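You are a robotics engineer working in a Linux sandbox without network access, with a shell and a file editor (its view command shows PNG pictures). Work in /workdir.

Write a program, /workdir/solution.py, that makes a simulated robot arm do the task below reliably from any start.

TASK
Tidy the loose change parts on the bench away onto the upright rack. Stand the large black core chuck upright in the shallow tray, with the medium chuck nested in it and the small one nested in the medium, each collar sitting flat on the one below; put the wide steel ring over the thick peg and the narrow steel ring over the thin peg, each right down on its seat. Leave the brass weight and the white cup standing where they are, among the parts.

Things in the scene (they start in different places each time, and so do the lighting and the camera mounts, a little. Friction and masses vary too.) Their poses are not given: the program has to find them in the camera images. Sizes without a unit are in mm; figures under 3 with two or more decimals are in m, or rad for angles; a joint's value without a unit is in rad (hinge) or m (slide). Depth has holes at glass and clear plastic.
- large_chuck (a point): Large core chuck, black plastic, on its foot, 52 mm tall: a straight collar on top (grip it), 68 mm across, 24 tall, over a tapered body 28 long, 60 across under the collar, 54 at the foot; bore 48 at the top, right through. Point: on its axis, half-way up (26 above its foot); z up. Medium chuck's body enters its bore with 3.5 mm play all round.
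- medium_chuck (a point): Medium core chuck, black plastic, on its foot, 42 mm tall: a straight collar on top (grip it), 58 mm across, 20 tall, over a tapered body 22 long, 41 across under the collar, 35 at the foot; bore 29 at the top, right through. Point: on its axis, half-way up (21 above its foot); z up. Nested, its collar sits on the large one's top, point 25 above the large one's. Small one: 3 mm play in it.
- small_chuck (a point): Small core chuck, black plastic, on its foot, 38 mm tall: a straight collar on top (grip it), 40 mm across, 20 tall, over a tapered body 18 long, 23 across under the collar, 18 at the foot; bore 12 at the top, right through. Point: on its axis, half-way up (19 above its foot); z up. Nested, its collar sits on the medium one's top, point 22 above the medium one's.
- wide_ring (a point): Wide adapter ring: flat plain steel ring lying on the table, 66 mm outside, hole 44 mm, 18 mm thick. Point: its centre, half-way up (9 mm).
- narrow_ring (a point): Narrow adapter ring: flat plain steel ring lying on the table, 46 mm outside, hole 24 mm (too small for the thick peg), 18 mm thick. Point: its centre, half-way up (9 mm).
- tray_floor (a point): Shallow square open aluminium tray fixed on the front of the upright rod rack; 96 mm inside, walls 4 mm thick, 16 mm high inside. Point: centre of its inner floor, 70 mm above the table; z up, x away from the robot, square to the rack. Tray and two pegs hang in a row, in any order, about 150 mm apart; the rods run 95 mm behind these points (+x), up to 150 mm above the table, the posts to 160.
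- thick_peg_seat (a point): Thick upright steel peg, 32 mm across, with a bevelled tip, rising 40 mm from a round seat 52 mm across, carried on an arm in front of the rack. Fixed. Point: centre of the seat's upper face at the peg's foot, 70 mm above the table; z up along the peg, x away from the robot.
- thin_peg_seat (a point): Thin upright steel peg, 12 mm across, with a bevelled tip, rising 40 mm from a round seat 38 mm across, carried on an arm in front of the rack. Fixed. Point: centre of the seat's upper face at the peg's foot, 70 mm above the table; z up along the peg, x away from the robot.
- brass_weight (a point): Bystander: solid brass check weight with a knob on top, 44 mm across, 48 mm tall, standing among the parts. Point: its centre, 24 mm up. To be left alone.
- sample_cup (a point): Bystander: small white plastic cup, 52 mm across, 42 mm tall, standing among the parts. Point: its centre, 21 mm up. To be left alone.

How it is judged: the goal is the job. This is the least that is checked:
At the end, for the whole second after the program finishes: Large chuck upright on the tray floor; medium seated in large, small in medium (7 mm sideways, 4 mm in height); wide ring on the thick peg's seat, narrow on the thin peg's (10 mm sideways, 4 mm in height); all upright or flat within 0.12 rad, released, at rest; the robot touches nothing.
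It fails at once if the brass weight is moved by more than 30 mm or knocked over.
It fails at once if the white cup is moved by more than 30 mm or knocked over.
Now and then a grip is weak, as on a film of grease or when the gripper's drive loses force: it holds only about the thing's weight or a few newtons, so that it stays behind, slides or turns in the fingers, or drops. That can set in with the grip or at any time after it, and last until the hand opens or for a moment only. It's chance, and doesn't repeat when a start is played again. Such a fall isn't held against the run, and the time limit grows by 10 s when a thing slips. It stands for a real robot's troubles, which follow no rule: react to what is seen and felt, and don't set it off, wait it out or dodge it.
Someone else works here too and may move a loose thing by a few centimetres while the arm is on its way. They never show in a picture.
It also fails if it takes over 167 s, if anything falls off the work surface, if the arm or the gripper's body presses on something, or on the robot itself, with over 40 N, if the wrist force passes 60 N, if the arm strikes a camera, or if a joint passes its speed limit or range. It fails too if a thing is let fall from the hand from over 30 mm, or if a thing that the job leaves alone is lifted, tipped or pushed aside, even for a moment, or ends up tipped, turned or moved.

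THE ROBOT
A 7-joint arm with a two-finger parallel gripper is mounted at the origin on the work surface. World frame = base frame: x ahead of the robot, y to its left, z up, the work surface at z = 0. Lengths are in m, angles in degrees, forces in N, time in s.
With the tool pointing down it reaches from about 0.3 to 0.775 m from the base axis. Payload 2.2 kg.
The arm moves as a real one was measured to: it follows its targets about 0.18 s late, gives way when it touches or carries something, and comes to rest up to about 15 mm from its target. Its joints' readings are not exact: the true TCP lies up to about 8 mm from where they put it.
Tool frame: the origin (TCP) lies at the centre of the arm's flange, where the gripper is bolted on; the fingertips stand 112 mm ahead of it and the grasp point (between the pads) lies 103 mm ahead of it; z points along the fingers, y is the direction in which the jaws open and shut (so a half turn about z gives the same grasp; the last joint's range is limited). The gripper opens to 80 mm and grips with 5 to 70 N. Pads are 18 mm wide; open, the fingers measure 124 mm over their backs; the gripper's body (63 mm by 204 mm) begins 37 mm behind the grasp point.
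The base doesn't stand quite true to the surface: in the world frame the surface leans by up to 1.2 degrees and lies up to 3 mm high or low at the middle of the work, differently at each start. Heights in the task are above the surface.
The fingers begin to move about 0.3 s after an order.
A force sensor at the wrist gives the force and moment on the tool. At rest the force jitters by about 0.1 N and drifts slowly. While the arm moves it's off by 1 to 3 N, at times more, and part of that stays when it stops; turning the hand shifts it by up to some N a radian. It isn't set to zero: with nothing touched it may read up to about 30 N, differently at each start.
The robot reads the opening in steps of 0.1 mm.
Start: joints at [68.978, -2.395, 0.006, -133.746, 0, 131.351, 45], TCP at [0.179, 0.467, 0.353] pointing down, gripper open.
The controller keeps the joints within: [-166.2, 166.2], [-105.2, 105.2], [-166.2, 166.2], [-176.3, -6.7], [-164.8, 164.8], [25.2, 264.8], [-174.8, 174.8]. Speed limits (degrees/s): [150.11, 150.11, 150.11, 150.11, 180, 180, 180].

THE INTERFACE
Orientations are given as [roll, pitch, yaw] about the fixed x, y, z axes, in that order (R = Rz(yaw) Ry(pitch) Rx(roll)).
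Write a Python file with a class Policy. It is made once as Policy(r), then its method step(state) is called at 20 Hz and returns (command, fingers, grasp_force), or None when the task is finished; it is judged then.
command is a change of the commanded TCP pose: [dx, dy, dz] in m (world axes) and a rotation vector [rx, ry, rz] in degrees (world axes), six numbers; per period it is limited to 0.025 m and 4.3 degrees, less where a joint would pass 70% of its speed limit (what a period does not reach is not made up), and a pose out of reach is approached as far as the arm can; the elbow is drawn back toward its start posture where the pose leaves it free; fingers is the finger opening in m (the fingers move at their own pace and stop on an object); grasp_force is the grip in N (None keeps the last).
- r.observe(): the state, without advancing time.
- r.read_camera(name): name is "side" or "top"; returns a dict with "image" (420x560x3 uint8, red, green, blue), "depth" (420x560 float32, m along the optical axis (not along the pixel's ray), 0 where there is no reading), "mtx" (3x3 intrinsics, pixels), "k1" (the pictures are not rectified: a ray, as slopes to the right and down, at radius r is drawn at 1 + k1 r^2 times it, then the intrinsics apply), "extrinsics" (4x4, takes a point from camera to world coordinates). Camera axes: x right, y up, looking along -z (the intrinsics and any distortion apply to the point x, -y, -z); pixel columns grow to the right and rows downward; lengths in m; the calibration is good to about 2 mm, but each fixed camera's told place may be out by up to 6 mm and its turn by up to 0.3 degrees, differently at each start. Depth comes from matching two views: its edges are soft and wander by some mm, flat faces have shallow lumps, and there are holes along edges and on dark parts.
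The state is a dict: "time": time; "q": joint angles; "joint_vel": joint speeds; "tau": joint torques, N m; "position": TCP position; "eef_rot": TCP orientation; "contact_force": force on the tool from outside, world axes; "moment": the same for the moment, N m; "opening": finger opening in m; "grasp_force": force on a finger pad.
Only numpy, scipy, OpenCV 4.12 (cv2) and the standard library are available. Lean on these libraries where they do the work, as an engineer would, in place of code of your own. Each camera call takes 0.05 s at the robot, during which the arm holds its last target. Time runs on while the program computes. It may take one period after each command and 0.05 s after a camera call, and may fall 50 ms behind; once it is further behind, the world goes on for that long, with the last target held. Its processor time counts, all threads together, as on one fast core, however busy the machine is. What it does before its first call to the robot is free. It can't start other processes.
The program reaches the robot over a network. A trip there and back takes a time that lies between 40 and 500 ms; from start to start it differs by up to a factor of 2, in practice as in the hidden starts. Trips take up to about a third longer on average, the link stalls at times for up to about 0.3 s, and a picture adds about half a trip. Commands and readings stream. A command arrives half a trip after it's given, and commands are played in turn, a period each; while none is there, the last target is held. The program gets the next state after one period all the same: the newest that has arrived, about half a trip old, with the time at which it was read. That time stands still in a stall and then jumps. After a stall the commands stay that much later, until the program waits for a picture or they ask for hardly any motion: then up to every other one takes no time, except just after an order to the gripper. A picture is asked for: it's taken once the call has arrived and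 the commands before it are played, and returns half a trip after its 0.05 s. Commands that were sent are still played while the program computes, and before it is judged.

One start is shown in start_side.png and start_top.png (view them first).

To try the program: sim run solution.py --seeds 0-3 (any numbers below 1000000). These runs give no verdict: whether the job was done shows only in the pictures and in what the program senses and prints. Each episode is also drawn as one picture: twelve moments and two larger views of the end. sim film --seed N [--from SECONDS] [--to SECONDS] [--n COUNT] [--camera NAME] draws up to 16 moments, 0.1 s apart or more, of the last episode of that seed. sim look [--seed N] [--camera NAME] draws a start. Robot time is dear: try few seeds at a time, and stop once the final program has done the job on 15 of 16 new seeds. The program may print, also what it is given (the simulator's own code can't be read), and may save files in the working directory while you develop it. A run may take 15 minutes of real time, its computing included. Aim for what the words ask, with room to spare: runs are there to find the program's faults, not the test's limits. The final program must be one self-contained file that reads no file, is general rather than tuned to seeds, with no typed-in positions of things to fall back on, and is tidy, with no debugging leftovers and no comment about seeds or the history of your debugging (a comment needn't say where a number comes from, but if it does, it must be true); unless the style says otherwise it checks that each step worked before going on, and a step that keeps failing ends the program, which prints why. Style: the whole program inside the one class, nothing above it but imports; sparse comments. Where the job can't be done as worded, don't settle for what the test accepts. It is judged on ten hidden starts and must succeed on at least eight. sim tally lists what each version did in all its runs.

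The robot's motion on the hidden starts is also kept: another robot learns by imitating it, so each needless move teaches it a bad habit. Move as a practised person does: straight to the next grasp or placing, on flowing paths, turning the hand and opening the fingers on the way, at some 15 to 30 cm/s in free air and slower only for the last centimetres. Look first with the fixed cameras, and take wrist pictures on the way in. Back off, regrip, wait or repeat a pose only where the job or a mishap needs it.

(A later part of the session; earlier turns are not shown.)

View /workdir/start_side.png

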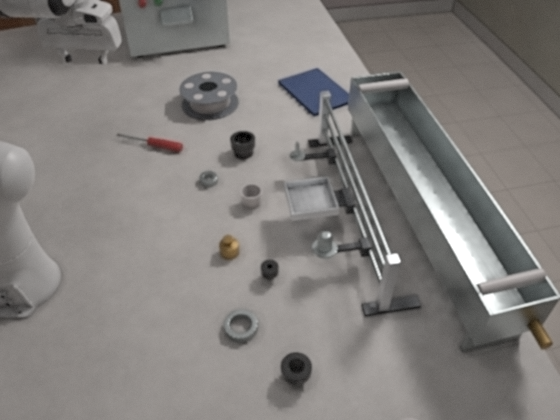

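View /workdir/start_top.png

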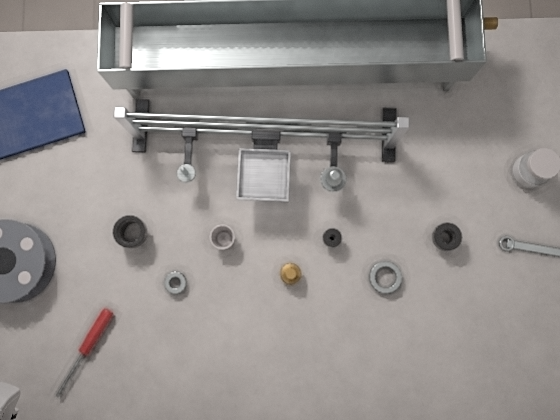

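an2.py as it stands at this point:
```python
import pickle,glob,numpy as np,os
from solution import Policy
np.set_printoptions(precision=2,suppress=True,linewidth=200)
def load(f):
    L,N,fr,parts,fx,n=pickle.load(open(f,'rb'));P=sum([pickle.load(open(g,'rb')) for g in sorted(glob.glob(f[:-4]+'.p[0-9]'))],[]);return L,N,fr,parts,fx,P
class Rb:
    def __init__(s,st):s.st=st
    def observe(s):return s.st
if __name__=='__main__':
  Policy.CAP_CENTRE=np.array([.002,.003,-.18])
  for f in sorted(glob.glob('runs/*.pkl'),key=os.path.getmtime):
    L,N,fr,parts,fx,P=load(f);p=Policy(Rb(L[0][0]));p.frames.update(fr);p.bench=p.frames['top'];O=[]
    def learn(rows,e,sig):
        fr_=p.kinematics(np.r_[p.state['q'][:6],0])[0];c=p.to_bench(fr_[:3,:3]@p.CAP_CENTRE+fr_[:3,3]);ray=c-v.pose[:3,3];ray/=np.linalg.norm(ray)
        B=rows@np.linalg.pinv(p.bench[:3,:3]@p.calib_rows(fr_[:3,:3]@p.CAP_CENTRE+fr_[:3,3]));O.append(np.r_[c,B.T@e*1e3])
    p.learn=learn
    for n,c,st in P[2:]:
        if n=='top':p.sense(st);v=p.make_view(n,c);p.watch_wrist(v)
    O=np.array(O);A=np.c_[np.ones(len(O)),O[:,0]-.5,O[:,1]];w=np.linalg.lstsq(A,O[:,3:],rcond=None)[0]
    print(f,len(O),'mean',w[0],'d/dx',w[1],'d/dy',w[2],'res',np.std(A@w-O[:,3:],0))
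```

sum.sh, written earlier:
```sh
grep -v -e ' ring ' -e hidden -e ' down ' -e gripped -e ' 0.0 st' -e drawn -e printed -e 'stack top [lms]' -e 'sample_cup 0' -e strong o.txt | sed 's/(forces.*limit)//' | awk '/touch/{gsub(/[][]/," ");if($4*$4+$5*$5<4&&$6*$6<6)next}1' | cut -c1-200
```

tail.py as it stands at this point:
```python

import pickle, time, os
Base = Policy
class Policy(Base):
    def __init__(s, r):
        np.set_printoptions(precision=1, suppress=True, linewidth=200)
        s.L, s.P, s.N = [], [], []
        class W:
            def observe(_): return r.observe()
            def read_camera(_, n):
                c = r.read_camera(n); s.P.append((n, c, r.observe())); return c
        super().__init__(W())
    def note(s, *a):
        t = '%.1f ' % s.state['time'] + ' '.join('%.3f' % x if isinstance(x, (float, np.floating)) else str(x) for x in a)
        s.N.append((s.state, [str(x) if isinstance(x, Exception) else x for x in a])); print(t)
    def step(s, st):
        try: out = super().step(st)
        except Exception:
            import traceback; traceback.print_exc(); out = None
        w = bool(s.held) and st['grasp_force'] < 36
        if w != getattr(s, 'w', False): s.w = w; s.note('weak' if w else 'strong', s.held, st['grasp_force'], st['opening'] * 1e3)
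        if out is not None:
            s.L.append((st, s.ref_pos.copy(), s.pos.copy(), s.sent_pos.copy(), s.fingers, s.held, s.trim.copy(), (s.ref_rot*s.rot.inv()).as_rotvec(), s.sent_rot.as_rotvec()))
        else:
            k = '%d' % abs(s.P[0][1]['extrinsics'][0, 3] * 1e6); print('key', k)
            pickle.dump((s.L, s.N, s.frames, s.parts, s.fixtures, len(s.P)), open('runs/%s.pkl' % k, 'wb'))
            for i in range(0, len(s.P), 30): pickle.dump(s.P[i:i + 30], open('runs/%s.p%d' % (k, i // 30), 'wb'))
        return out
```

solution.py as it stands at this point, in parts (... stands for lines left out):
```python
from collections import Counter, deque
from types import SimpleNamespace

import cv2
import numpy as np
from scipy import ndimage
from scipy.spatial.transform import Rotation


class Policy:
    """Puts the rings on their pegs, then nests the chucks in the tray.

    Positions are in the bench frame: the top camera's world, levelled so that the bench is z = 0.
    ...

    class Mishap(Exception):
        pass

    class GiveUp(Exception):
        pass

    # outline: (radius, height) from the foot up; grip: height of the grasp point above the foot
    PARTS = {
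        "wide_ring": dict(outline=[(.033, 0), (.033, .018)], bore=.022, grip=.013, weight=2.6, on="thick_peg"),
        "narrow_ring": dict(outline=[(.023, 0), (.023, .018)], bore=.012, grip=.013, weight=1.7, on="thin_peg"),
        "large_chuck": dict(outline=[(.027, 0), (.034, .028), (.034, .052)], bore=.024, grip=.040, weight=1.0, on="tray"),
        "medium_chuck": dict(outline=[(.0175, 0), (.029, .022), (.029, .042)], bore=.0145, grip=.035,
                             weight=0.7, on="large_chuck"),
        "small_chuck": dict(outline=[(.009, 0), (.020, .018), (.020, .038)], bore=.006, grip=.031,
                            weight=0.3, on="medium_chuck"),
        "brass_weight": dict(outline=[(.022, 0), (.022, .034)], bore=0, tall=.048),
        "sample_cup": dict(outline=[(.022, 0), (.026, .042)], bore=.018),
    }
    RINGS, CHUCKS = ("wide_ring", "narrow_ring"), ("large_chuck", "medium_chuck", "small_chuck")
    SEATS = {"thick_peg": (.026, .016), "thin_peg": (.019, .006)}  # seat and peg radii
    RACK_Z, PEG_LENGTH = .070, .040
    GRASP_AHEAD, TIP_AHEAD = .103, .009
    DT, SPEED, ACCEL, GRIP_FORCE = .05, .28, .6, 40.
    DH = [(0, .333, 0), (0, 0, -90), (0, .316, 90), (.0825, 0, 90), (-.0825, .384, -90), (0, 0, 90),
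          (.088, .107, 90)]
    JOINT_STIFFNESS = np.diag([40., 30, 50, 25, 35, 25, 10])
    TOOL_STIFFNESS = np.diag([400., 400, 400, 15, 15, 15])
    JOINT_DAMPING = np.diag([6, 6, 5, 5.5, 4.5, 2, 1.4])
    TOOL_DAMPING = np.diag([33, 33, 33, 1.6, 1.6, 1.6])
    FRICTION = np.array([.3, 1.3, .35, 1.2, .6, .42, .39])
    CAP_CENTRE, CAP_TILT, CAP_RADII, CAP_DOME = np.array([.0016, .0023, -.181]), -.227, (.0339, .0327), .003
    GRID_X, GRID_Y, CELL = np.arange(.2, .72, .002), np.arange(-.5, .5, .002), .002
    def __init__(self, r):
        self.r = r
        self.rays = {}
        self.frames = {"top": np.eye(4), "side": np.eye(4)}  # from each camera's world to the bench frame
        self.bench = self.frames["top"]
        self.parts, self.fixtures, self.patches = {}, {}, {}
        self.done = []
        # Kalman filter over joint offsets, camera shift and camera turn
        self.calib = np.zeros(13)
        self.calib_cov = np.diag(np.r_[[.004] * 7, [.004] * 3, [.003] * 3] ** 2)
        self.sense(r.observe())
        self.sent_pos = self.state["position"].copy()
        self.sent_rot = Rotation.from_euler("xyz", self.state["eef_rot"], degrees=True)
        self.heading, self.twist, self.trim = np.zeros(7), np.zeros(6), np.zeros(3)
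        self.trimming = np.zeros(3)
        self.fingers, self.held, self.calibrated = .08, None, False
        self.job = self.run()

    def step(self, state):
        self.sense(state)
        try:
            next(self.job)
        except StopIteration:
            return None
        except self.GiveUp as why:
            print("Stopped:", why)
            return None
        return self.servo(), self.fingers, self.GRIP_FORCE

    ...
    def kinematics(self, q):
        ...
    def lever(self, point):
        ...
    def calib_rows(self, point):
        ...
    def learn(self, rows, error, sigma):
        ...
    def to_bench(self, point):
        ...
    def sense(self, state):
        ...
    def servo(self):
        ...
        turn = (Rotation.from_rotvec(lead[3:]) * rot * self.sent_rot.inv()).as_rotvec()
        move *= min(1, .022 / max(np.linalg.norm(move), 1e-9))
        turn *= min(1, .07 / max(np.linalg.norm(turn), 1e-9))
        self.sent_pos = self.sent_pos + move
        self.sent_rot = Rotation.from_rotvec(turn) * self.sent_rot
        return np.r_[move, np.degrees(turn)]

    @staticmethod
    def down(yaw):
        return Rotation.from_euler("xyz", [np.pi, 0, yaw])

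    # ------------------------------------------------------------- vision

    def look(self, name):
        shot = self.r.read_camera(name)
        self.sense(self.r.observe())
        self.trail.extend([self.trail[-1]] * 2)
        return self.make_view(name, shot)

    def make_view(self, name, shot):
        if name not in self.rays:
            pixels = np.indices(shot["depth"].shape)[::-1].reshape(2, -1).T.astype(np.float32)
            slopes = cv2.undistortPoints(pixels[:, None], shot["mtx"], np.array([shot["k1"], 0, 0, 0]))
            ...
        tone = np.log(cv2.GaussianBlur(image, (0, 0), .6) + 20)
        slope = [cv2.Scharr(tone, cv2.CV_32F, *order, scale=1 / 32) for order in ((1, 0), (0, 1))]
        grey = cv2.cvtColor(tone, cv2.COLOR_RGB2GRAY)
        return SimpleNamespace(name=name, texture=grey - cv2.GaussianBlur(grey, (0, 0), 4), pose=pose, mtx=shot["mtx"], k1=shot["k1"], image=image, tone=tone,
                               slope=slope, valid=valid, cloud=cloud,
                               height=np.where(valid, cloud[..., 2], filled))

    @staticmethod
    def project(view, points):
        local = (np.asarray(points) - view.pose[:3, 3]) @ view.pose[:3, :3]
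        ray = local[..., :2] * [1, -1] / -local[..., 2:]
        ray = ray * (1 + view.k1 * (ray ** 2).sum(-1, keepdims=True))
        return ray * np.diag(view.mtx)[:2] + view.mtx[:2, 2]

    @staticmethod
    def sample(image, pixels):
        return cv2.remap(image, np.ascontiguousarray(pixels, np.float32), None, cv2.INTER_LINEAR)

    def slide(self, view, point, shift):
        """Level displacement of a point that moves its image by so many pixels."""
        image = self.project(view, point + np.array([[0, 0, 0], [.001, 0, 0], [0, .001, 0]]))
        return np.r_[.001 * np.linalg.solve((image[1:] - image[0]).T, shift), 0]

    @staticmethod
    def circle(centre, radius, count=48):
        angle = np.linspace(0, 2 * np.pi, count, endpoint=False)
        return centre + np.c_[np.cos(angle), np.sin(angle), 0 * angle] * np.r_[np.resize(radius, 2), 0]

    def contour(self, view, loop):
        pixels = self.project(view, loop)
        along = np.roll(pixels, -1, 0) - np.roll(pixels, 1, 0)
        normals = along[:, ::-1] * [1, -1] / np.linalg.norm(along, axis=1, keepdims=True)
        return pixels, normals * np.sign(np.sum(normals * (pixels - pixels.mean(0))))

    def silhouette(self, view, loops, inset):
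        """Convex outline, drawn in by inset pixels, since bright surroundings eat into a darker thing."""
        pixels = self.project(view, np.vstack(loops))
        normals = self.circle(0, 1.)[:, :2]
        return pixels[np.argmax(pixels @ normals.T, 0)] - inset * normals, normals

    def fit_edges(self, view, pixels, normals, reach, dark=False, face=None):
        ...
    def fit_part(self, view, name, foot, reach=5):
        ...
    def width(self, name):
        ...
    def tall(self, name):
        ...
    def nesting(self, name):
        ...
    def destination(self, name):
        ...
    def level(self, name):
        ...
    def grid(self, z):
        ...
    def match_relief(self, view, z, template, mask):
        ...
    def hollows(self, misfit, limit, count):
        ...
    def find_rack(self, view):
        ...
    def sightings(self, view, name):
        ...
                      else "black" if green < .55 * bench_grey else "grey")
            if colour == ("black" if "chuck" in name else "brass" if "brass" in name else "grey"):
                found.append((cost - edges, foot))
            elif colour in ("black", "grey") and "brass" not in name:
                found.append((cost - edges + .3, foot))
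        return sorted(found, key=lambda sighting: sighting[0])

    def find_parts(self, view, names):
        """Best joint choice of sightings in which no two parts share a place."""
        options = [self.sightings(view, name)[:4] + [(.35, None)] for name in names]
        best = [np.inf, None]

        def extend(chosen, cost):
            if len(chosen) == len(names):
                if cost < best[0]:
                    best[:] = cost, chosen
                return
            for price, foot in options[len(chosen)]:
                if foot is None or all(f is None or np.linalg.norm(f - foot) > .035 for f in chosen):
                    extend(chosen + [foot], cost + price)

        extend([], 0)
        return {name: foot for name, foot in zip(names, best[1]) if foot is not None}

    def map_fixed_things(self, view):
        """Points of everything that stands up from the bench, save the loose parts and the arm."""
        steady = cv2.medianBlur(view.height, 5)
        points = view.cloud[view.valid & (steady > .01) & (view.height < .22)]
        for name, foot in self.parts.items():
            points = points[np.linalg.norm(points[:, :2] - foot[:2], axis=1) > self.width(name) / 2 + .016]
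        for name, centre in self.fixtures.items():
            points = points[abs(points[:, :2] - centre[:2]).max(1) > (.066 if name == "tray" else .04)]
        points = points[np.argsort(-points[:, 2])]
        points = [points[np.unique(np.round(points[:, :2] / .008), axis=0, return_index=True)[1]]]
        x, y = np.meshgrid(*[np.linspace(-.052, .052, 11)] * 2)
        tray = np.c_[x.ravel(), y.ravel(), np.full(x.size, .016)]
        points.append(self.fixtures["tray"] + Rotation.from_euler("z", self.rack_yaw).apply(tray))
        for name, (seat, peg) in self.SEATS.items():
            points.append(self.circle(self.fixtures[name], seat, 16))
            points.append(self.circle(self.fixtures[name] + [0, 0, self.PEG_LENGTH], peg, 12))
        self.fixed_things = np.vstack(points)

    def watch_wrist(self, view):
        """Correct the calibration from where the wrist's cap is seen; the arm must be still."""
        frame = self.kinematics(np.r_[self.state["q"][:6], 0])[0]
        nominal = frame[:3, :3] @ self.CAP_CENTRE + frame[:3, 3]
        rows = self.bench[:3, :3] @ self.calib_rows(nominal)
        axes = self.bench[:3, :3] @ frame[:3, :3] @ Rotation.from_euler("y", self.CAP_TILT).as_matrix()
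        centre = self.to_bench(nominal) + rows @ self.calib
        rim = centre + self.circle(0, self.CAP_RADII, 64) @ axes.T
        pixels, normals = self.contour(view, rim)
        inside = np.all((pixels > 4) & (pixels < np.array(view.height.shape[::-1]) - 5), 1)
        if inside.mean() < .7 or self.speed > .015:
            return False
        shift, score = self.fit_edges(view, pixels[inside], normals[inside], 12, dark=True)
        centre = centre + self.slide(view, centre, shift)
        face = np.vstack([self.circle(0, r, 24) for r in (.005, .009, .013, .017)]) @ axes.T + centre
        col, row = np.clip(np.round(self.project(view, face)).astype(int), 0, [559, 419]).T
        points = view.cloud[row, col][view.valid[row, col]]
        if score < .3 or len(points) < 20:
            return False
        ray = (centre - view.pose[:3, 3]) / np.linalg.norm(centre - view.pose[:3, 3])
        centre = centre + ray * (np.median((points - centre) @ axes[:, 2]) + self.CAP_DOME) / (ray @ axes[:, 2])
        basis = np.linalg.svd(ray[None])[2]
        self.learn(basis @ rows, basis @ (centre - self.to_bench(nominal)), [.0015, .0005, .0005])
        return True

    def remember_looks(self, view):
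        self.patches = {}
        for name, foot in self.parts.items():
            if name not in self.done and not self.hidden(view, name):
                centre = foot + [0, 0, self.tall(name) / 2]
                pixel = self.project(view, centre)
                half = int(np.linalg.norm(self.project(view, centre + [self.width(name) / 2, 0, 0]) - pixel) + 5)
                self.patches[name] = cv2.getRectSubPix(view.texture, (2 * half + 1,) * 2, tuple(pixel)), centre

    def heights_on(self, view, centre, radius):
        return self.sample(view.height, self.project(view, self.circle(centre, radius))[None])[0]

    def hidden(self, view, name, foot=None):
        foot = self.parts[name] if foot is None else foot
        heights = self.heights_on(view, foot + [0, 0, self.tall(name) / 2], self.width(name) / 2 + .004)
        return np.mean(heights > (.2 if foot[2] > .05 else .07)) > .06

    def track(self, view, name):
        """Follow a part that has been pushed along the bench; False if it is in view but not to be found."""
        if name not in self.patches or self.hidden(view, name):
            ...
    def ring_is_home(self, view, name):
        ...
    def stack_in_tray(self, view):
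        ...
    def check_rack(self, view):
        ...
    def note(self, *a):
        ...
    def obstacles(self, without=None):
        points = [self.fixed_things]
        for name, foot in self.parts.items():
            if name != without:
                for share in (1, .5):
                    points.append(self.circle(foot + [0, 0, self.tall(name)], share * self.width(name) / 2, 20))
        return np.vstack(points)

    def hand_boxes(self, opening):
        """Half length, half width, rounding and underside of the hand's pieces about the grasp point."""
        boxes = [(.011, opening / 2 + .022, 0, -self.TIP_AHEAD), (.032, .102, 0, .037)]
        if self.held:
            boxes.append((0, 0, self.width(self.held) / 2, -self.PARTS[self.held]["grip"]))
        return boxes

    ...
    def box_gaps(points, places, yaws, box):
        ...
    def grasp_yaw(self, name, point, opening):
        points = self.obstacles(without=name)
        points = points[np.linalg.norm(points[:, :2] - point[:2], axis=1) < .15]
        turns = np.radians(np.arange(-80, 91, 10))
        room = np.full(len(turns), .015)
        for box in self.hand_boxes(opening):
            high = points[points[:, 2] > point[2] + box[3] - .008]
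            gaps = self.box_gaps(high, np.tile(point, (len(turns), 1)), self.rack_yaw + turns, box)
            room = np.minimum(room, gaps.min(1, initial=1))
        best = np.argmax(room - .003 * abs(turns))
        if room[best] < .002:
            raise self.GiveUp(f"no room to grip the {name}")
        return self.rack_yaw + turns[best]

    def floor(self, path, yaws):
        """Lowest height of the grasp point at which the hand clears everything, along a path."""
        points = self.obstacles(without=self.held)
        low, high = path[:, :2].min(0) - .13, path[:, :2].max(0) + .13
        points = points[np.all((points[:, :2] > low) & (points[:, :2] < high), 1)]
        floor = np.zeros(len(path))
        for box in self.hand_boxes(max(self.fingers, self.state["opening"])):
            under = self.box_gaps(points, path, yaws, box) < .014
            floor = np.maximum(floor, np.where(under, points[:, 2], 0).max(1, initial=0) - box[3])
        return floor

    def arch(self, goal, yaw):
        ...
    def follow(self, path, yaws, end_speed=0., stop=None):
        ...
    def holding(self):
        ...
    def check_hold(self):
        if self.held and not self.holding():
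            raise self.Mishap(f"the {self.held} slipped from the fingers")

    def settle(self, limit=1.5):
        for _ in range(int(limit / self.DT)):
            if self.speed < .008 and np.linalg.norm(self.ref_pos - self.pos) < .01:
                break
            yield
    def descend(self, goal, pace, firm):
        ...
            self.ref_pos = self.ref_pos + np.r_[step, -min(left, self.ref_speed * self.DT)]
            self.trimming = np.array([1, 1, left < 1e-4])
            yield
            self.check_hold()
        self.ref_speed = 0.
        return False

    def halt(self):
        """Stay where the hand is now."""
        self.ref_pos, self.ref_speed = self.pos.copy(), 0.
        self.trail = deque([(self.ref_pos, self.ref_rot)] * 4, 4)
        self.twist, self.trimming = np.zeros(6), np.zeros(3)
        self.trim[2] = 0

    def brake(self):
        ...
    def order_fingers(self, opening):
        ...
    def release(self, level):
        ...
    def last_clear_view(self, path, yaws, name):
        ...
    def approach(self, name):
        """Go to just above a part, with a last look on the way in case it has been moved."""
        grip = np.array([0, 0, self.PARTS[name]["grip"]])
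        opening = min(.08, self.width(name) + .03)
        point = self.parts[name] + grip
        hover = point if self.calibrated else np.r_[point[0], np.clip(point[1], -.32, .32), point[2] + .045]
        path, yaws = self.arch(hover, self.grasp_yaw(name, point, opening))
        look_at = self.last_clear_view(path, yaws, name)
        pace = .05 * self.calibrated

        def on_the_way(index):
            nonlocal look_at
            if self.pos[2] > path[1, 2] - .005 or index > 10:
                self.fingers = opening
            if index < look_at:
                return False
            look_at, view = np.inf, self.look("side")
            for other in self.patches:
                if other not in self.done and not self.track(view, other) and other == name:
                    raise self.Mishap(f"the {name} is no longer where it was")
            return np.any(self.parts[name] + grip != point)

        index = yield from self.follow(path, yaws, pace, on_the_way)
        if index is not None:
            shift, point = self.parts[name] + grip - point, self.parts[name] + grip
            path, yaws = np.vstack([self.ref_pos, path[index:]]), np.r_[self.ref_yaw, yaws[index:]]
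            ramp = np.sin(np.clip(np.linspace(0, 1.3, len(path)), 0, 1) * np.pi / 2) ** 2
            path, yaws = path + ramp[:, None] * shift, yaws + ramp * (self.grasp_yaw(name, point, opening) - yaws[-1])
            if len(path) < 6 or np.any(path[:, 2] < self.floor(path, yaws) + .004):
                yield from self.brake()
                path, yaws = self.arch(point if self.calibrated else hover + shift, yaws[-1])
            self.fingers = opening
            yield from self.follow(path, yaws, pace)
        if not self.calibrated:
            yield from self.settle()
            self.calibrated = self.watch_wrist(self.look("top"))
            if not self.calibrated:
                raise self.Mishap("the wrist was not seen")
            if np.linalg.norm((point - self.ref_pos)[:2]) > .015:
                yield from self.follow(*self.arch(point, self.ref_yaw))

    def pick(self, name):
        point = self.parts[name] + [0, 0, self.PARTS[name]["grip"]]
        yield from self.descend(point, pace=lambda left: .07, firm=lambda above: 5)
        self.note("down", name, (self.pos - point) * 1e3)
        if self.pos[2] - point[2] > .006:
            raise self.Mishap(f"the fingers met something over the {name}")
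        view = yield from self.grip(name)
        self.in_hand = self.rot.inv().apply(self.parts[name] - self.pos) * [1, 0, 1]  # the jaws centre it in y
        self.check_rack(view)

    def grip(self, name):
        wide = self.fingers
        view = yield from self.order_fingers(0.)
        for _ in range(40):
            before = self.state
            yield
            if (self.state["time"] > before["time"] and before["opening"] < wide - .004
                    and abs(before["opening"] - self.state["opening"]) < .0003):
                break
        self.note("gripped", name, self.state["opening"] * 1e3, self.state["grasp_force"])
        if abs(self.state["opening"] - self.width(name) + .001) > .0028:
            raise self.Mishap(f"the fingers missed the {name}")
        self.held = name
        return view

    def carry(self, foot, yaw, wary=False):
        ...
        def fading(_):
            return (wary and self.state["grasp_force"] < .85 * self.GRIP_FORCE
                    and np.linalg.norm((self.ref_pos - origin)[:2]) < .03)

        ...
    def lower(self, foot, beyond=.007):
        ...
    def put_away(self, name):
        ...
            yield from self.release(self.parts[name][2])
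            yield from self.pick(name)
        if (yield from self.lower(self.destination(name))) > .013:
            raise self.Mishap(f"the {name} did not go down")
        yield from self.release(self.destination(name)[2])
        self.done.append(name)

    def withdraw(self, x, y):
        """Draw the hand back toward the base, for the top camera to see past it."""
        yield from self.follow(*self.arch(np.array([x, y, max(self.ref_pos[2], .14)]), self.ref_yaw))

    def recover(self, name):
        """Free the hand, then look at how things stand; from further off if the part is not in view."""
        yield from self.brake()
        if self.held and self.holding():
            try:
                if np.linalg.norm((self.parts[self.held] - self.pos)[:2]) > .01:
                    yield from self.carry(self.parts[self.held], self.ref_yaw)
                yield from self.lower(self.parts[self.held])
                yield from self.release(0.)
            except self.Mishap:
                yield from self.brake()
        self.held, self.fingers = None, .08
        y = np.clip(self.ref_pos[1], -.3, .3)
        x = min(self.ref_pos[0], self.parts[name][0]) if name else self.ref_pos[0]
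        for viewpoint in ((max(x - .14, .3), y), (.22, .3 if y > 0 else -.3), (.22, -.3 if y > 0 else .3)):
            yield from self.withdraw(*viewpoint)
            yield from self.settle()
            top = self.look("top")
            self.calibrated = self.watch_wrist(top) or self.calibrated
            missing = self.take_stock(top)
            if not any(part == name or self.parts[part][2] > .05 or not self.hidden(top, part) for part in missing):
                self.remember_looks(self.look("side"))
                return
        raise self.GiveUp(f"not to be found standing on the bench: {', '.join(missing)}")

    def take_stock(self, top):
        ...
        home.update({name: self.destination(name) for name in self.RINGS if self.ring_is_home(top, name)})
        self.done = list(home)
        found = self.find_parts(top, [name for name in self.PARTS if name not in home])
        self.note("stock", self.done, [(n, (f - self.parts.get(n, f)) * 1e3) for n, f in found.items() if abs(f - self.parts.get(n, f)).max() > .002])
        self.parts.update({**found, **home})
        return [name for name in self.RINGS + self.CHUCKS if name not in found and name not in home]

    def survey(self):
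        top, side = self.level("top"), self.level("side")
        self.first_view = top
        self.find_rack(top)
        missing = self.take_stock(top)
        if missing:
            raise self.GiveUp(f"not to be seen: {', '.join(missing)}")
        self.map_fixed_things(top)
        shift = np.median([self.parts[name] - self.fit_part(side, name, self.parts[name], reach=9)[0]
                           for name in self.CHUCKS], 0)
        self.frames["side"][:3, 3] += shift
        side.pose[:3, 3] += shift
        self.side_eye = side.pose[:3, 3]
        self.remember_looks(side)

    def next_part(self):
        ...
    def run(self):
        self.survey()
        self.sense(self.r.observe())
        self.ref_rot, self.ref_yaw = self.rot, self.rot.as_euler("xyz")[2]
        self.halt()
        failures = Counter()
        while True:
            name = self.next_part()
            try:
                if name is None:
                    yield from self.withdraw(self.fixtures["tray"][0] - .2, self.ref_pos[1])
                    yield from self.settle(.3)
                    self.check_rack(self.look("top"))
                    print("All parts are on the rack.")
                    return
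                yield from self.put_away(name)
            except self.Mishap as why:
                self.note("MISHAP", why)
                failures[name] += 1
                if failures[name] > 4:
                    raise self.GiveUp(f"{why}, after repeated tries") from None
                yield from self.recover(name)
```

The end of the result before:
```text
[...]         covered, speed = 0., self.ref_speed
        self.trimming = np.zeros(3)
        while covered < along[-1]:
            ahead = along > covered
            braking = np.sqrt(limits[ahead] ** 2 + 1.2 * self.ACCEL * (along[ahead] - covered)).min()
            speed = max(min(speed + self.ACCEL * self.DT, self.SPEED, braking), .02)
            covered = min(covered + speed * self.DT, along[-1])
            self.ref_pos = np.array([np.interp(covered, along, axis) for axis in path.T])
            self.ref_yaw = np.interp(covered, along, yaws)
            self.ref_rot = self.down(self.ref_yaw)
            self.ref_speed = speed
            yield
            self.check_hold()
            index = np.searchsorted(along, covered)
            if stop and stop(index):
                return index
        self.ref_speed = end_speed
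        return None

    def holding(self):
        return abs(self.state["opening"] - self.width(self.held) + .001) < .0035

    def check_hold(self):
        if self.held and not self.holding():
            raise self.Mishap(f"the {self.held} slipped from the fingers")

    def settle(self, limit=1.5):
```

```bash
cd /workdir; python3 - <<'E'
s=open('solution.py').read()
def rep(a,b,n=1):
    global s
    assert s.count(a)>=1,a
    s=s.replace(a,b)
a=s.index("    # outline: (radius");b=s.index("    RINGS, CHUCKS")
s=s[:a]+'''    # outline: (radius, height) from the foot up; neck: radius just under the collar;
    # grip: height of the grasp point above the foot; weight: rough, in N
    PARTS = {
        "wide_ring": dict(outline=[(.033, 0), (.033, .018)], bore=.022, grip=.013, weight=2.6, on="thick_peg"),
        "narrow_ring": dict(outline=[(.023, 0), (.023, .018)], bore=.012, grip=.013, weight=1.7, on="thin_peg"),
        "large_chuck": dict(outline=[(.027, 0), (.034, .028), (.034, .052)], neck=.030, bore=.024,
                            grip=.040, weight=1., on="tray"),
        "medium_chuck": dict(outline=[(.0175, 0), (.029, .022), (.029, .042)], neck=.0205, bore=.0145,
                             grip=.035, weight=.7, on="large_chuck"),
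        "small_chuck": dict(outline=[(.009, 0), (.020, .018), (.020, .038)], neck=.0115, bore=.006,
                            grip=.031, weight=.3, on="medium_chuck"),
        "brass_weight": dict(outline=[(.022, 0), (.022, .034)], bore=0, tall=.048),
        "sample_cup": dict(outline=[(.022, 0), (.026, .042)], bore=.018),
    }
'''+s[b:]
rep("from scipy import ndimage\n","")
rep("        self.done = []\n","        self.done, self.fallen = [], {}  # fallen: the axis of each chuck that is not upright\n")
# contour
a=s.index("    def contour(");b=s.index("    def silhouette")
s=s[:a]+'''    @staticmethod
    def with_normals(pixels):
        along = np.roll(pixels, -1, 0) - np.roll(pixels, 1, 0)
        normals = along[:, ::-1] * [1, -1] / np.linalg.norm(along, axis=1, keepdims=True)
        return pixels, normals * np.sign(np.sum(normals * (pixels - pixels.mean(0))))

    def contour(self, view, loop):
        return self.with_normals(self.project(view, loop))

'''+s[b:]
a=s.index("    def find_parts");b=s.index("    def map_fixed_things")
s=s[:a]+'''    def find_parts(self, view, names, lost=()):
        """Best joint choice of sightings, one to a place; a part that is not lost must be near its last place."""
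        options = []
        for name in names:
            anywhere = name in lost or name not in self.parts
            options.append([(cost, foot) for cost, foot in self.sightings(view, name)
                            if anywhere or np.linalg.norm(foot - self.parts[name]) < .06][:4] + [(.35, None)])

        def best(chosen):
            if len(chosen) == len(names):
                return 0, chosen
            results = []
            for price, foot in options[len(chosen)]:
                if foot is None or all(f is None or np.linalg.norm(f - foot) > .035 for f in chosen):
                    cost, feet = best(chosen + [foot])
                    results.append((price + cost, feet))
            return min(results, key=lambda result: result[0])

        return {name: foot for name, foot in zip(names, best([])[1]) if foot is not None}

    def chuck_loops(self, name, axis):
        """Rims of a chuck's body and collar about the collar's centre, with its axis as given."""
        (foot, _), (collar, low), (_, high) = self.PARTS[name]["outline"]
        turn = Rotation.align_vectors([axis], [[0, 0, 1]])[0]
        return np.array([turn.apply(self.circle(np.array([0, 0, z - (low + high) / 2]), r, 32))
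                         for r, z in ((foot, 0), (self.PARTS[name]["neck"], low), (collar, low), (collar, high))])

    def collar(self, name, place, axis):
        return np.r_[place[:2], -self.chuck_loops(name, axis)[..., 2].min()]

    def fit_chuck(self, view, name, collar, axis, reach):
        pixels = self.project(view, collar + self.chuck_loops(name, axis))
        corner = pixels.min((0, 1)) - 3
        mask = np.zeros((320, 320), np.uint8)
        for piece in np.round(4 * (pixels - corner)).astype(np.int32).reshape(2, -1, 2):
            cv2.fillConvexPoly(mask, cv2.convexHull(piece), 1)
        edge = max(cv2.findContours(mask, cv2.RETR_EXTERNAL, cv2.CHAIN_APPROX_NONE)[0], key=len)[:, 0]
        pixels, normals = self.with_normals(corner + edge[np.arange(48) * len(edge) // 48] / 4)
        shift, score = self.fit_edges(view, pixels - normals, normals, reach, dark=True)
        return collar + self.slide(view, collar, shift), score

    def find_chuck(self, top, side, name, others):
        """Place and axis of a chuck that may be lying on the bench any way up, or None."""
        loose = (top.image[..., 1] < .6 * np.median(top.image[::8, ::8])) & top.valid
        loose &= (top.height > .012) & (top.height < .072) & (top.cloud[..., 0] < self.fixtures["tray"][0] + .05)
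        count, labels, stats, _ = cv2.connectedComponentsWithStats(
            cv2.morphologyEx(loose.astype(np.uint8), cv2.MORPH_CLOSE, np.ones((5, 5))))
        best, found = .55, None
        for label in range(1, count):
            spot = top.cloud[(labels == label) & loose].mean(0)
            if (not 100 < stats[label, cv2.CC_STAT_AREA] < 1800
                    or np.linalg.norm((self.fixed_things - spot)[:, :2], axis=1).min() < .01
                    or any(np.linalg.norm((foot - spot)[:2]) < .03 for foot in others.values())):
                continue
            for axis in np.vstack([[0, 0, 1], [0, 0, -1], self.circle(0, 1., 24)]):
                collar, score = self.fit_chuck(top, name, self.collar(name, spot, axis), axis, 7)
                score += self.fit_chuck(side, name, collar, axis, 1)[1]
                self.note("hyp", axis, score)
                if score > best:
                    best, found = score, (collar * [1, 1, 0], axis)
        return found

'''+s[b:]
rep("if inside.mean() < .7 or self.speed > .015:","if inside.mean() < .7 or self.speed > .025 or frame[2, 2] > -.95:")
rep("[.0015, .0005, .0005])","\n                   np.array([.0015, .0005, .0005]) + .03 * self.speed)");rep("(nominal)), \n","(nominal)),\n")
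rep('''            yield from self.settle()
            self.calibrated = self.watch_wrist(self.look("top"))
            if not self.calibrated:
                raise self.Mishap("the wrist was not seen")
''','''            for _ in range(3):
                yield from self.settle()
                if self.watch_wrist(self.look("top")):
                    break
            else:
                raise self.Mishap("the wrist was not seen")
''')
rep("self.calibrated = self.watch_wrist(top) or self.calibrated","self.watch_wrist(top)")
rep('''+ .03 * self.speed)
''','''+ .03 * self.speed)
        self.calibrated = True
''')
rep('''            if name not in self.done and not self.hidden(view, name):
                centre = foot + [0, 0, self.tall(name) / 2]
                pixel = self.project(view, centre)
''','''            centre = foot + [0, 0, self.tall(name) / 2]
            pixel = self.project(view, centre)
            framed = np.all((pixel > 5) & (pixel < np.array(view.height.shape[::-1]) - 5))
            if framed and name not in self.done and not self.hidden(view, name):
''')
rep('''    def hidden(self, view, name, foot=None):
        foot = self.parts[name] if foot is None else foot
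''','''    def hidden(self, view, name):
        foot = self.parts[name]
''')
rep("(.2 if foot[2] > .05 else .07)","(.2 if foot[2] > .05 else .08)")
rep('''            if name != without:
''','''            if name == without:
                continue
            if name in self.fallen:
                axis = self.fallen[name]
                points.append(self.collar(name, foot, axis) + self.chuck_loops(name, axis).reshape(-1, 3))
            else:
''')
rep('''-self.PARTS[self.held]["grip"]))''','''-self.in_hand[2]))''')
rep('''        turns = np.radians(np.arange(-80, 91, 10))
''','''        turns = np.radians(np.arange(-80, 91, 10))
        if name in self.fallen and self.fallen[name][2] == 0:
            x, y, _ = self.fallen[name]
            turns = np.array([(np.arctan2(y, x) - self.rack_yaw + np.pi / 2) % np.pi - np.pi / 2])
''')
rep('''    def floor(self''','''    def grasp_point(self, name, pointing=(0, 0, -1)):
        if name not in self.fallen:
            return self.parts[name] + [0, 0, self.PARTS[name]["grip"]]
        # On the collar, drawn back until the hand's body clears the chuck and the fingertips the bench.
        collar, back = self.collar(name, self.parts[name], self.fallen[name]), -np.asarray(pointing)
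        reach = np.max(self.chuck_loops(name, self.fallen[name]) @ back)
        return collar + back * max(.002, reach - .034, (.016 - collar[2]) / back[2])

    def floor(self''')
rep('''        grip = np.array([0, 0, self.PARTS[name]["grip"]])
''','')
rep("self.parts[name] + grip","self.grasp_point(name)")
rep('''point = self.parts[name] + [0, 0, self.PARTS[name]["grip"]]
        yield''','''point = self.grasp_point(name)
        yield''')
rep('''    def down(yaw):
        return Rotation.from_euler("xyz", [np.pi, 0, yaw])''','''    def down(yaw, tilt=0.):
        return Rotation.from_euler("xyz", [np.pi, tilt, yaw])''')
rep('''    def halt(self):''','''    def swing(self, start, end, position):
        """Tilt the hand about the line of its jaws, with the grasp point at position(progress, hand)."""
        for t in np.linspace(0, 1, int(12 + 22 * abs(end - start))):
            self.ref_rot = self.down(self.ref_yaw, start + (end - start) * t * t * (3 - 2 * t))
            self.ref_pos = self.ref_pos + np.clip(position(t, self.ref_rot) - self.ref_pos, -.008, .008)
            yield
            self.check_hold()

    def halt(self):''')
a=s.index("    def withdraw");b=s.index("    def survey")
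s=s[:a]+'''    def free_place(self, name):
        """A place beside the work with room to tilt the hand both ways."""
        points = self.obstacles(without=name)
        points = points[points[:, 2] > .018]
        bearings = np.radians([-44, -48, -52, -56, 48, 52, 56])
        places = .52 * np.c_[np.cos(bearings), np.sin(bearings), 0 * bearings]
        room = self.box_gaps(points, places, bearings, (.13, .102, 0)).min(1)
        if room.max() < .005:
            raise self.GiveUp(f"no room to right the {name}")
        best = np.argmax(np.minimum(room, .03) - .01 * np.linalg.norm(places - self.parts[name], axis=1))
        return places[best], bearings[best]

    def right(self, name):
        """Stand a fallen chuck up by quarter turns, each from one 45 degree tilt of the hand to the other."""
        place, bearing = self.free_place(name)
        yield from self.approach(name)
        yield from self.pick(name)
        axis = Rotation.from_euler("z", bearing - self.ref_yaw).apply(self.fallen[name])
        yield from self.carry(place, bearing)
        yield from self.lower(place)
        self.fallen[name] = axis
        yield from self.release(0.)
        outward, tilt = place / np.linalg.norm(place), 0.
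        sense = 1 if axis @ outward > -.5 else -1

        def around(_, hand):
            return self.grasp_point(name, hand.apply([0, 0, 1]))

        def over(t, hand):
            return start + t * t * (3 - 2 * t) * (end - start) + [0, 0, .035 * np.sin(np.pi * t)] - hand.apply(offset)

        for axis in [outward, np.array([0, 0, 1.])][self.fallen[name][2] > -.5:]:
            yield from self.swing(tilt, sense * np.pi / 4, around)
            yield from self.settle()
            yield from self.grip(name)
            start = self.collar(name, self.parts[name], self.fallen[name])
            end = self.collar(name, self.parts[name], axis) + [0, 0, .012]
            offset, tilt = self.rot.inv().apply(start - self.pos), -sense * np.pi / 4
            yield from self.swing(-tilt, tilt, over)
            self.in_hand = self.ref_rot.inv().apply(self.parts[name] - self.ref_pos + [0, 0, .012])
            yield from self.settle()
            yield from self.lower(self.parts[name])
            self.fallen[name] = axis
            yield from self.release(0.)
        yield from self.swing(tilt, 0, around)

    def withdraw(self, x, y):
        """Draw the hand back toward the base, for the top camera to see past it."""
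        yield from self.follow(*self.arch(np.array([x, y, max(self.ref_pos[2], .14)]), self.rack_yaw))

    def free_hand(self):
        """After a mishap: put back what is still held, and open the fingers."""
        yield from self.brake()
        if self.held and self.holding():
            try:
                if np.linalg.norm((self.parts[self.held] - self.pos)[:2]) > .01:
                    yield from self.carry(self.parts[self.held], self.ref_yaw)
                yield from self.lower(self.parts[self.held])
                yield from self.release(0.)
            except self.Mishap:
                yield from self.brake()
        self.held, self.fingers = None, .08
        if self.ref_pos[2] < .06:
            for _ in range(30):
                if self.state["opening"] < .075:
                    yield
        tilt = self.ref_rot.as_euler("xyz")[1]
        if abs(tilt) > .1:
            low = self.ref_pos
            yield from self.swing(tilt, 0, lambda t, _: low + [0, 0, .07 * np.sin(t * np.pi / 2)])

    def look_again(self, name):
        """See how things stand; from a second viewpoint if something is not in view from the first."""
        x, y = min(self.ref_pos[0], self.parts.get(name, self.ref_pos)[0]), self.ref_pos[1]
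        viewpoints = [(max(x - .14, .32), np.clip(y, -.3, .3)), (.32, y - np.copysign(.35, y))]
        for viewpoint in viewpoints[x < .38:]:
            yield from self.withdraw(*viewpoint)
            yield from self.settle()
            top = self.look("top")
            self.watch_wrist(top)
            side = self.look("side")
            missing = self.take_stock(top, side, name)
            if not missing:
                self.remember_looks(side)
                return
        raise self.GiveUp(f"not to be found on the bench: {', '.join(missing)}")

    def take_stock(self, top, side, handled):
        """Find out which parts are put away and where the others are; returns those that are lost."""
        home = self.stack_in_tray(top)
        home.update({name: self.destination(name) for name in self.RINGS if self.ring_is_home(top, name)})
        lost = [name for name in self.RINGS + self.CHUCKS if name not in home
                and (name == handled or name in self.fallen or self.parts[name][2] > 0)]
        self.done = list(home)
        standing = [name for name in self.PARTS if name not in home and (name not in lost or name in self.RINGS)]
        found = self.find_parts(top, standing, lost)
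        self.note("stock", self.done, [(n, (f - self.parts.get(n, f)) * 1e3) for n, f in found.items() if abs(f - self.parts.get(n, f)).max() > .002])
        self.parts.update({**found, **home})
        self.fallen = {name: axis for name, axis in self.fallen.items() if name not in home}
        missing = [name for name in lost if name not in found]
        for name in [name for name in missing if name in self.CHUCKS]:
            pose = self.find_chuck(top, side, name, {n: f for n, f in self.parts.items() if n not in missing})
            self.note("pose", name, pose)
            if pose is not None:
                missing.remove(name)
                self.parts[name], self.fallen[name] = pose
                if pose[1][2] > .5:
                    del self.fallen[name]
        return missing

'''+s[b:]
rep('''        missing = self.take_stock(top)
        if missing:''','''        self.parts = self.find_parts(top, list(self.PARTS))
        missing = [name for name in self.RINGS + self.CHUCKS if name not in self.parts]
        if missing:''')
a=s.index("                yield from self.put_away(name)")
s=s[:a]+'''                if name not in self.fallen:
                    yield from self.put_away(name)
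                    continue
                yield from self.right(name)
                trouble = f"the {name} does not stay upright"
            except self.Mishap as why:
                self.note("MISHAP", why)
                trouble = why
                yield from self.free_hand()
            failures[name] += 1
            if failures[name] > 5:
                raise self.GiveUp(f"{trouble}, after repeated tries")
            yield from self.look_again(name)
'''
rep("return self.servo(), self.fingers, self.GRIP_FORCE","return self.servo(), self.fingers, self.squeeze")
rep("self.fingers, self.held, self.calibrated = .08, None, False","self.fingers, self.squeeze, self.held, self.calibrated = .08, self.GRIP_FORCE, None, False")
rep("        wide = self.fingers\n","        wide, self.squeeze = self.fingers, self.GRIP_FORCE\n")
rep('''            raise self.Mishap(f"the {self.held} slipped from the fingers")
''','''            raise self.Mishap(f"the {self.held} slipped from the fingers")
        if self.held and self.grip_fading():
            self.squeeze = self.TOP_GRIP_FORCE

    def grip_fading(self):
        return self.state["grasp_force"] < .85 * self.GRIP_FORCE
''')
rep('''            return (wary and self.state["grasp_force"] < .85 * self.GRIP_FORCE
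                    and np.linalg.norm((self.ref_pos - origin)[:2]) < .03)''','''            return wary and self.grip_fading() and np.linalg.norm((self.ref_pos - origin)[:2]) < .03''')
rep("DT, SPEED, ACCEL, GRIP_FORCE = .05, .28, .6, 40.","DT, SPEED, ACCEL = .05, .28, .6\n    GRIP_FORCE, TOP_GRIP_FORCE = 40., 70.")
rep("[self.fallen[name][2] > -.5:]","[int(self.fallen[name][2] > -.5):]");rep("viewpoints[x < .38:]","viewpoints[int(x < .38):]")
open('solution.py','w').write(s)
s=open('tail.py').read()
s=s.replace("    def note(s, *a):\n","""    def find_chuck(s, *a):
        s.H = []; r = super().find_chuck(*a); s.note('hyps', sorted(s.H, key=lambda h: -h[1])[:1], [h for h in s.H if h[0][2]], max([h[1] for h in s.H if not h[0][2]] + [0])); return r
    def note(s, *a):
        if a[0] == 'hyp': return s.H.append((a[1], round(float(a[2]), 2)))
""")
open('tail.py','w').write(s)
E
rm runs/*;  cat solution.py tail.py exp3.py > dev.py; sim run dev.py --seeds 0-2 > o.txt; bash sum.sh | sed 's/array//g'
```

```text
seed 0: ran (19.02 s, 1.22 s of it while the program computed)
  peaks : {'wrist_N': 3.03, 'joint_speed': 0.4}
    victim medium_chuck 0.09
    6.2 weak medium_chuck 35.485 56.376
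    6.2 REGRIP medium_chuck
    7.0 touch medium_chuck  -2.4 -0.8  0.8 
    8.7 DROP
    9.1 weak medium_chuck 0.221 56.808
    9.2 MISHAP the medium_chuck slipped from the fingers
    11.3 stack top None 82.272
    11.3 stock [] [('sample_cup', ([-3.8,  4.4,  0. ]))]
    11.3 hyps [(([0., 0., 1.]), 0.74)] [(([0., 0., 1.]), 0.74), (([ 0.,  0., -1.]), 0.73)] 0.690
    11.3 pose medium_chuck (([ 0.5, -0.1,  0. ]), ([0., 0., 1.]))
    Stopped: victim done
    key 417773
seed 1: ran (14.73 s, 1.48 s of it while the program computed)
  peaks : {'wrist_N': 2.09, 'joint_speed': 0.34}
    victim medium_chuck 0.07
    7.2 DROP
    7.6 weak medium_chuck 8.597 58.644
    7.7 MISHAP the medium_chuck slipped from the fingers
    10.0 stack top None 76.731
    10.0 stock [] [('sample_cup', ([-2. , -0.3,  0. ]))]
    10.0 hyps [(([ 0.,  0., -1.]), 0.5)] [(([0., 0., 1.]), 0.41), (([ 0.,  0., -1.]), 0.5)] 0.470
    10.0 pose medium_chuck None
    12.9 stack top None 77.620
    12.9 stock [] [('sample_cup', ([-2.6,  2.1,  0. ]))]
    12.9 hyps [(([0.5, 0.9, 0. ]), 0.91)] [(([0., 0., 1.]), 0.44), (([ 0.,  0., -1.]), 0.48), (([0., 0., 1.]), 0.78), (([ 0.,  0., -1.]), 0.56)] 0.910
    12.9 pose medium_chuck (([ 0.5, -0.1,  0. ]), ([0.5, 0.9, 0. ]))
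    Stopped: no room to grip the medium_chuck
    key 420223
seed 2: ran (10.71 s, 1.02 s of it while the program computed)
  peaks : {'wrist_N': 2.5, 'joint_speed': 0.33}; upsets: ['chuck_large was moved 19 mm at 2.7 s']
    victim large_chuck 0.05
    3.0 track large_chuck 0.990 [16.8 -9.1  0. ]
    6.3 DROP
    6.8 REGRIP large_chuck
    6.8 weak large_chuck 0.188 69.444
    7.0 MISHAP the large_chuck slipped from the fingers
    8.9 stack top None 81.166
    8.9 stock [] []
    8.9 hyps [(([0., 0., 1.]), 0.8)] [(([0., 0., 1.]), 0.8), (([ 0.,  0., -1.]), 0.71)] 0.790
    8.9 pose large_chuck (([0.6, 0.1, 0. ]), ([0., 0., 1.]))
    Stopped: no room to grip the large_chuck
    key 406939
3 run
```

```bash
cd /workdir; for f in runs/*; do cp $f drop/n$(basename $f); done; python3 - <<'E'
s=open('solution.py').read()
def rep(a,b,n=1):
    global s
    assert s.count(a)>=1,a
    s=s.replace(a,b)
a=s.index("    def chuck_loops");b=s.index("    def collar(")
s=s[:a]+'''    def chuck_loops(self, name, axis, count=32):
        """Rims about the collar's centre, with the axis as given: foot, neck, collar twice, bore twice."""
        part = self.PARTS[name]
        (foot, _), (collar, low), (_, high) = part["outline"]
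        rims = (foot, 0), (part["neck"], low), (collar, low), (collar, high), (part["bore"], high), (foot - .006, 0)
        turn = Rotation.align_vectors([axis], [[0, 0, 1]])[0]
        return np.array([turn.apply(self.circle(np.array([0, 0, z - (low + high) / 2]), r, count)) for r, z in rims])

'''+s[b:]
rep("collar + self.chuck_loops(name, axis))","collar + self.chuck_loops(name, axis)[:4])")
rep('''    def find_chuck(''','''    def relief_misfit(self, view, name, collar, axis):
        """How far the heights seen differ from those of a chuck in this pose."""
        loops = collar + self.chuck_loops(name, axis, 120)
        points = np.linspace(loops, np.roll(loops, -1, 0), 24).reshape(-1, 3)
        points = points[np.argsort(-np.linalg.norm(points - view.pose[:3, 3], axis=1))]
        centre = np.round(self.project(view, collar))
        col, row = np.clip(np.round(self.project(view, points) - centre).astype(int) + 35, 0, 70).T
        drawn = np.zeros((71, 71), np.float32)
        drawn[row, col] = points[:, 2]
        drawn = cv2.GaussianBlur(drawn, (0, 0), 3)
        seen = cv2.GaussianBlur(cv2.getRectSubPix(view.height, (71, 71), tuple(centre)), (0, 0), 2)
        return np.mean(np.minimum(abs(seen - drawn), .02)[drawn > .004])

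    def find_chuck(''')
rep('''                self.note("hyp", axis, score)
''','''                misfits = [self.relief_misfit(view, name, collar, axis) for view in (top, side)]
                self.note("hyp", axis, score, misfits)
                score -= 20 * sum(misfits)
''')
rep("best, found = .55, None","best, found = .35, None")
open('solution.py','w').write(s)
E
cat > an8.py <<'E'
from an2 import *
import cv2,sys
r=[]
for f in sorted(glob.glob(sys.argv[1]+'/*.pkl')):
    L,N,fr,parts,fx,P=load(f);p=Policy(Rb(L[0][0]));p.frames.update(fr);p.bench=p.frames['top'];p.fixtures=fx
    v0=p.make_view('top',P[0][1]);p.rack_yaw=0;p.parts=p.find_parts(v0,list(p.PARTS));p.map_fixed_things(v0)
    name=[a[1] for s,a in N if a[0]=='gripped'][0];td=[s['time'] for s,a in N if a[0]=='DROP'][0];seen=0
    for i in range(len(P)-1):
        if P[i][0]=='top' and P[i+1][0]=='side' and 0<P[i+1][2]['time']-P[i][2]['time']<1.3 and P[i][2]['time']>td and seen<2 and P[i][2]['position'][0]<.46:
            top,side=[p.make_view(*P[k][:2]) for k in(i,i+1)];H=[];p.note=lambda *a:H.append(a[1:]);seen+=1
            o={n:x for n,x in parts.items() if n!=name};pose=p.find_chuck(top,side,name,o)
            def b(fn):
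                h=[x for x in H if fn(x[0][2])]
                if not h:return ''
                x=max(h,key=lambda x:x[1]-20*sum(x[2]));return '%.2f (%.2f %.1f %.1f)'%(x[1]-20*sum(x[2]),x[1],x[2][0]*1e3,x[2][1]*1e3)
            print(len(r),f,name,'UP',b(lambda z:z>.5),'INV',b(lambda z:z<-.5),'LIE',b(lambda z:z==0))
            if pose is None:continue
            c=p.collar(name,*pose);t=[]
            for v in(top,side):
                u=np.round(p.project(v,c));im=(1.7*cv2.resize(cv2.getRectSubPix(v.image[...,::-1].copy(),(51,51),tuple(u)),None,fx=4,fy=4,interpolation=cv2.INTER_CUBIC)).clip(0,255).astype('u1')
                for x in (p.project(v,c+p.chuck_loops(name,pose[1],16)[[0,2,3]].reshape(-1,3))-u+25)*4+2: cv2.circle(im,(round(x[0]),round(x[1])),1,(0,255,0),-1)
                t.append(im)
            t=np.hstack(t);cv2.putText(t,'%d z=%d'%(len(r),pose[1][2]),(5,20),0,.6,(0,0,255),2);r.append(t)
r+=[r[0]*0]*3
cv2.imwrite('a.png',np.vstack([np.hstack(r[i:i+4]) for i in range(0,len(r)-3,4)]))
E
python3 an8.py drop
```

View /workdir/a.png

```text
0 drop/399847.pkl small_chuck UP 0.33 (0.69 8.5 9.6) INV 0.74 (0.85 3.7 2.0) LIE 0.40 (0.64 5.9 5.8)
1 drop/410253.pkl medium_chuck UP  INV  LIE 
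1 drop/410253.pkl medium_chuck UP 0.32 (0.73 10.7 10.1) INV 0.61 (0.80 5.1 4.5) LIE 0.18 (0.67 13.3 11.1)
2 drop/415417.pkl small_chuck UP 0.00 (0.54 10.3 16.9) INV 0.05 (0.53 4.3 19.5) LIE -0.09 (0.43 7.6 18.1)
2 drop/417773.pkl medium_chuck UP 0.45 (0.92 12.7 10.6) INV 0.83 (1.05 6.5 4.4) LIE 0.28 (0.76 13.3 10.5)
3 drop/417773.pkl medium_chuck UP 0.48 (0.93 11.6 10.5) INV 0.88 (1.07 5.2 4.2) LIE 0.26 (0.74 12.6 11.4)
4 drop/454419.pkl large_chuck UP 0.49 (0.86 11.7 7.2) INV 0.73 (0.94 7.0 3.8) LIE 0.31 (0.80 14.2 10.2)
5 drop/454419.pkl large_chuck UP 0.45 (0.83 11.1 8.1) INV 0.70 (0.91 5.6 4.9) LIE 0.25 (0.73 13.6 10.4)
6 drop/n406939.pkl large_chuck UP 0.34 (0.80 12.5 10.6) INV 0.28 (0.71 12.8 8.8) LIE 0.45 (0.79 7.7 9.1)
7 drop/n417773.pkl medium_chuck UP 0.38 (0.74 10.4 7.6) INV 0.34 (0.73 9.6 9.7) LIE 0.37 (0.67 7.1 7.8)
8 drop/n420223.pkl medium_chuck UP -0.16 (0.41 14.3 13.9) INV 0.08 (0.50 11.4 10.0) LIE -0.13 (0.46 15.7 13.4)
8 drop/n420223.pkl medium_chuck UP 0.41 (0.78 9.8 8.8) INV 0.23 (0.56 7.8 9.0) LIE 0.68 (0.91 4.8 6.4)
```

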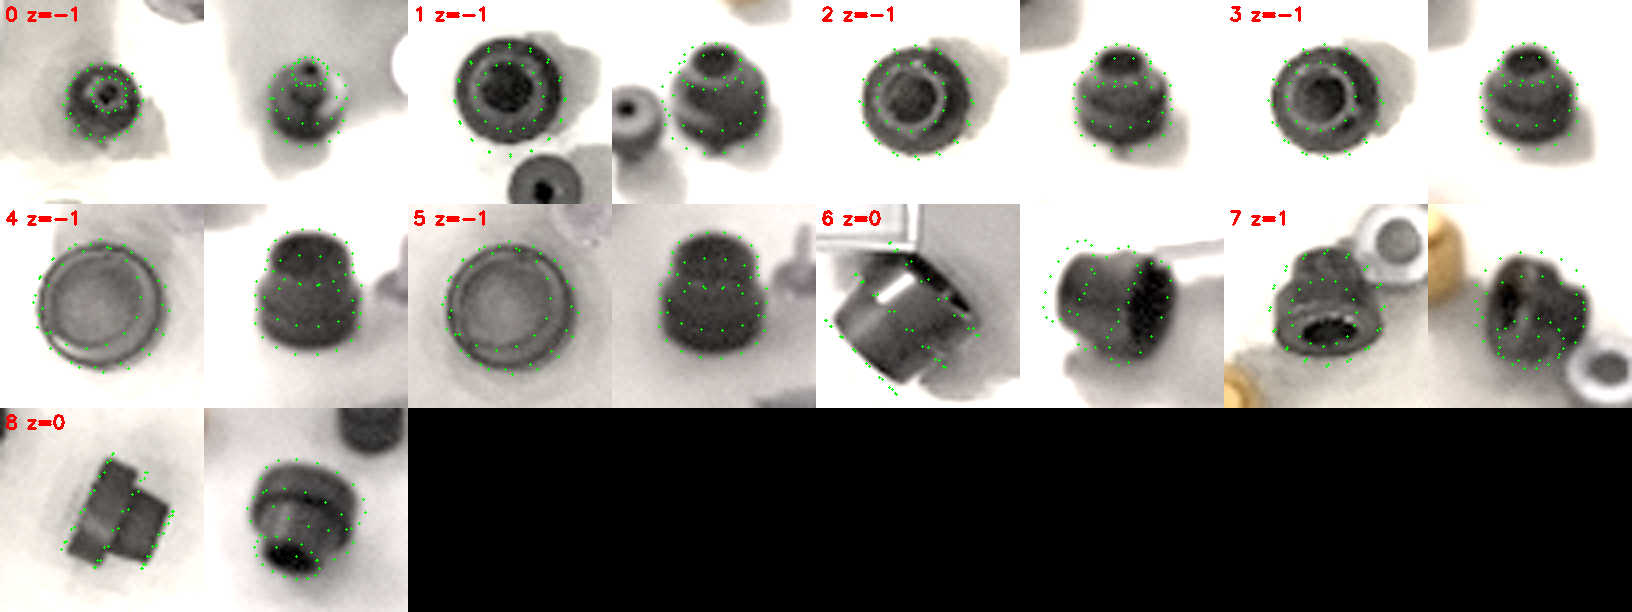

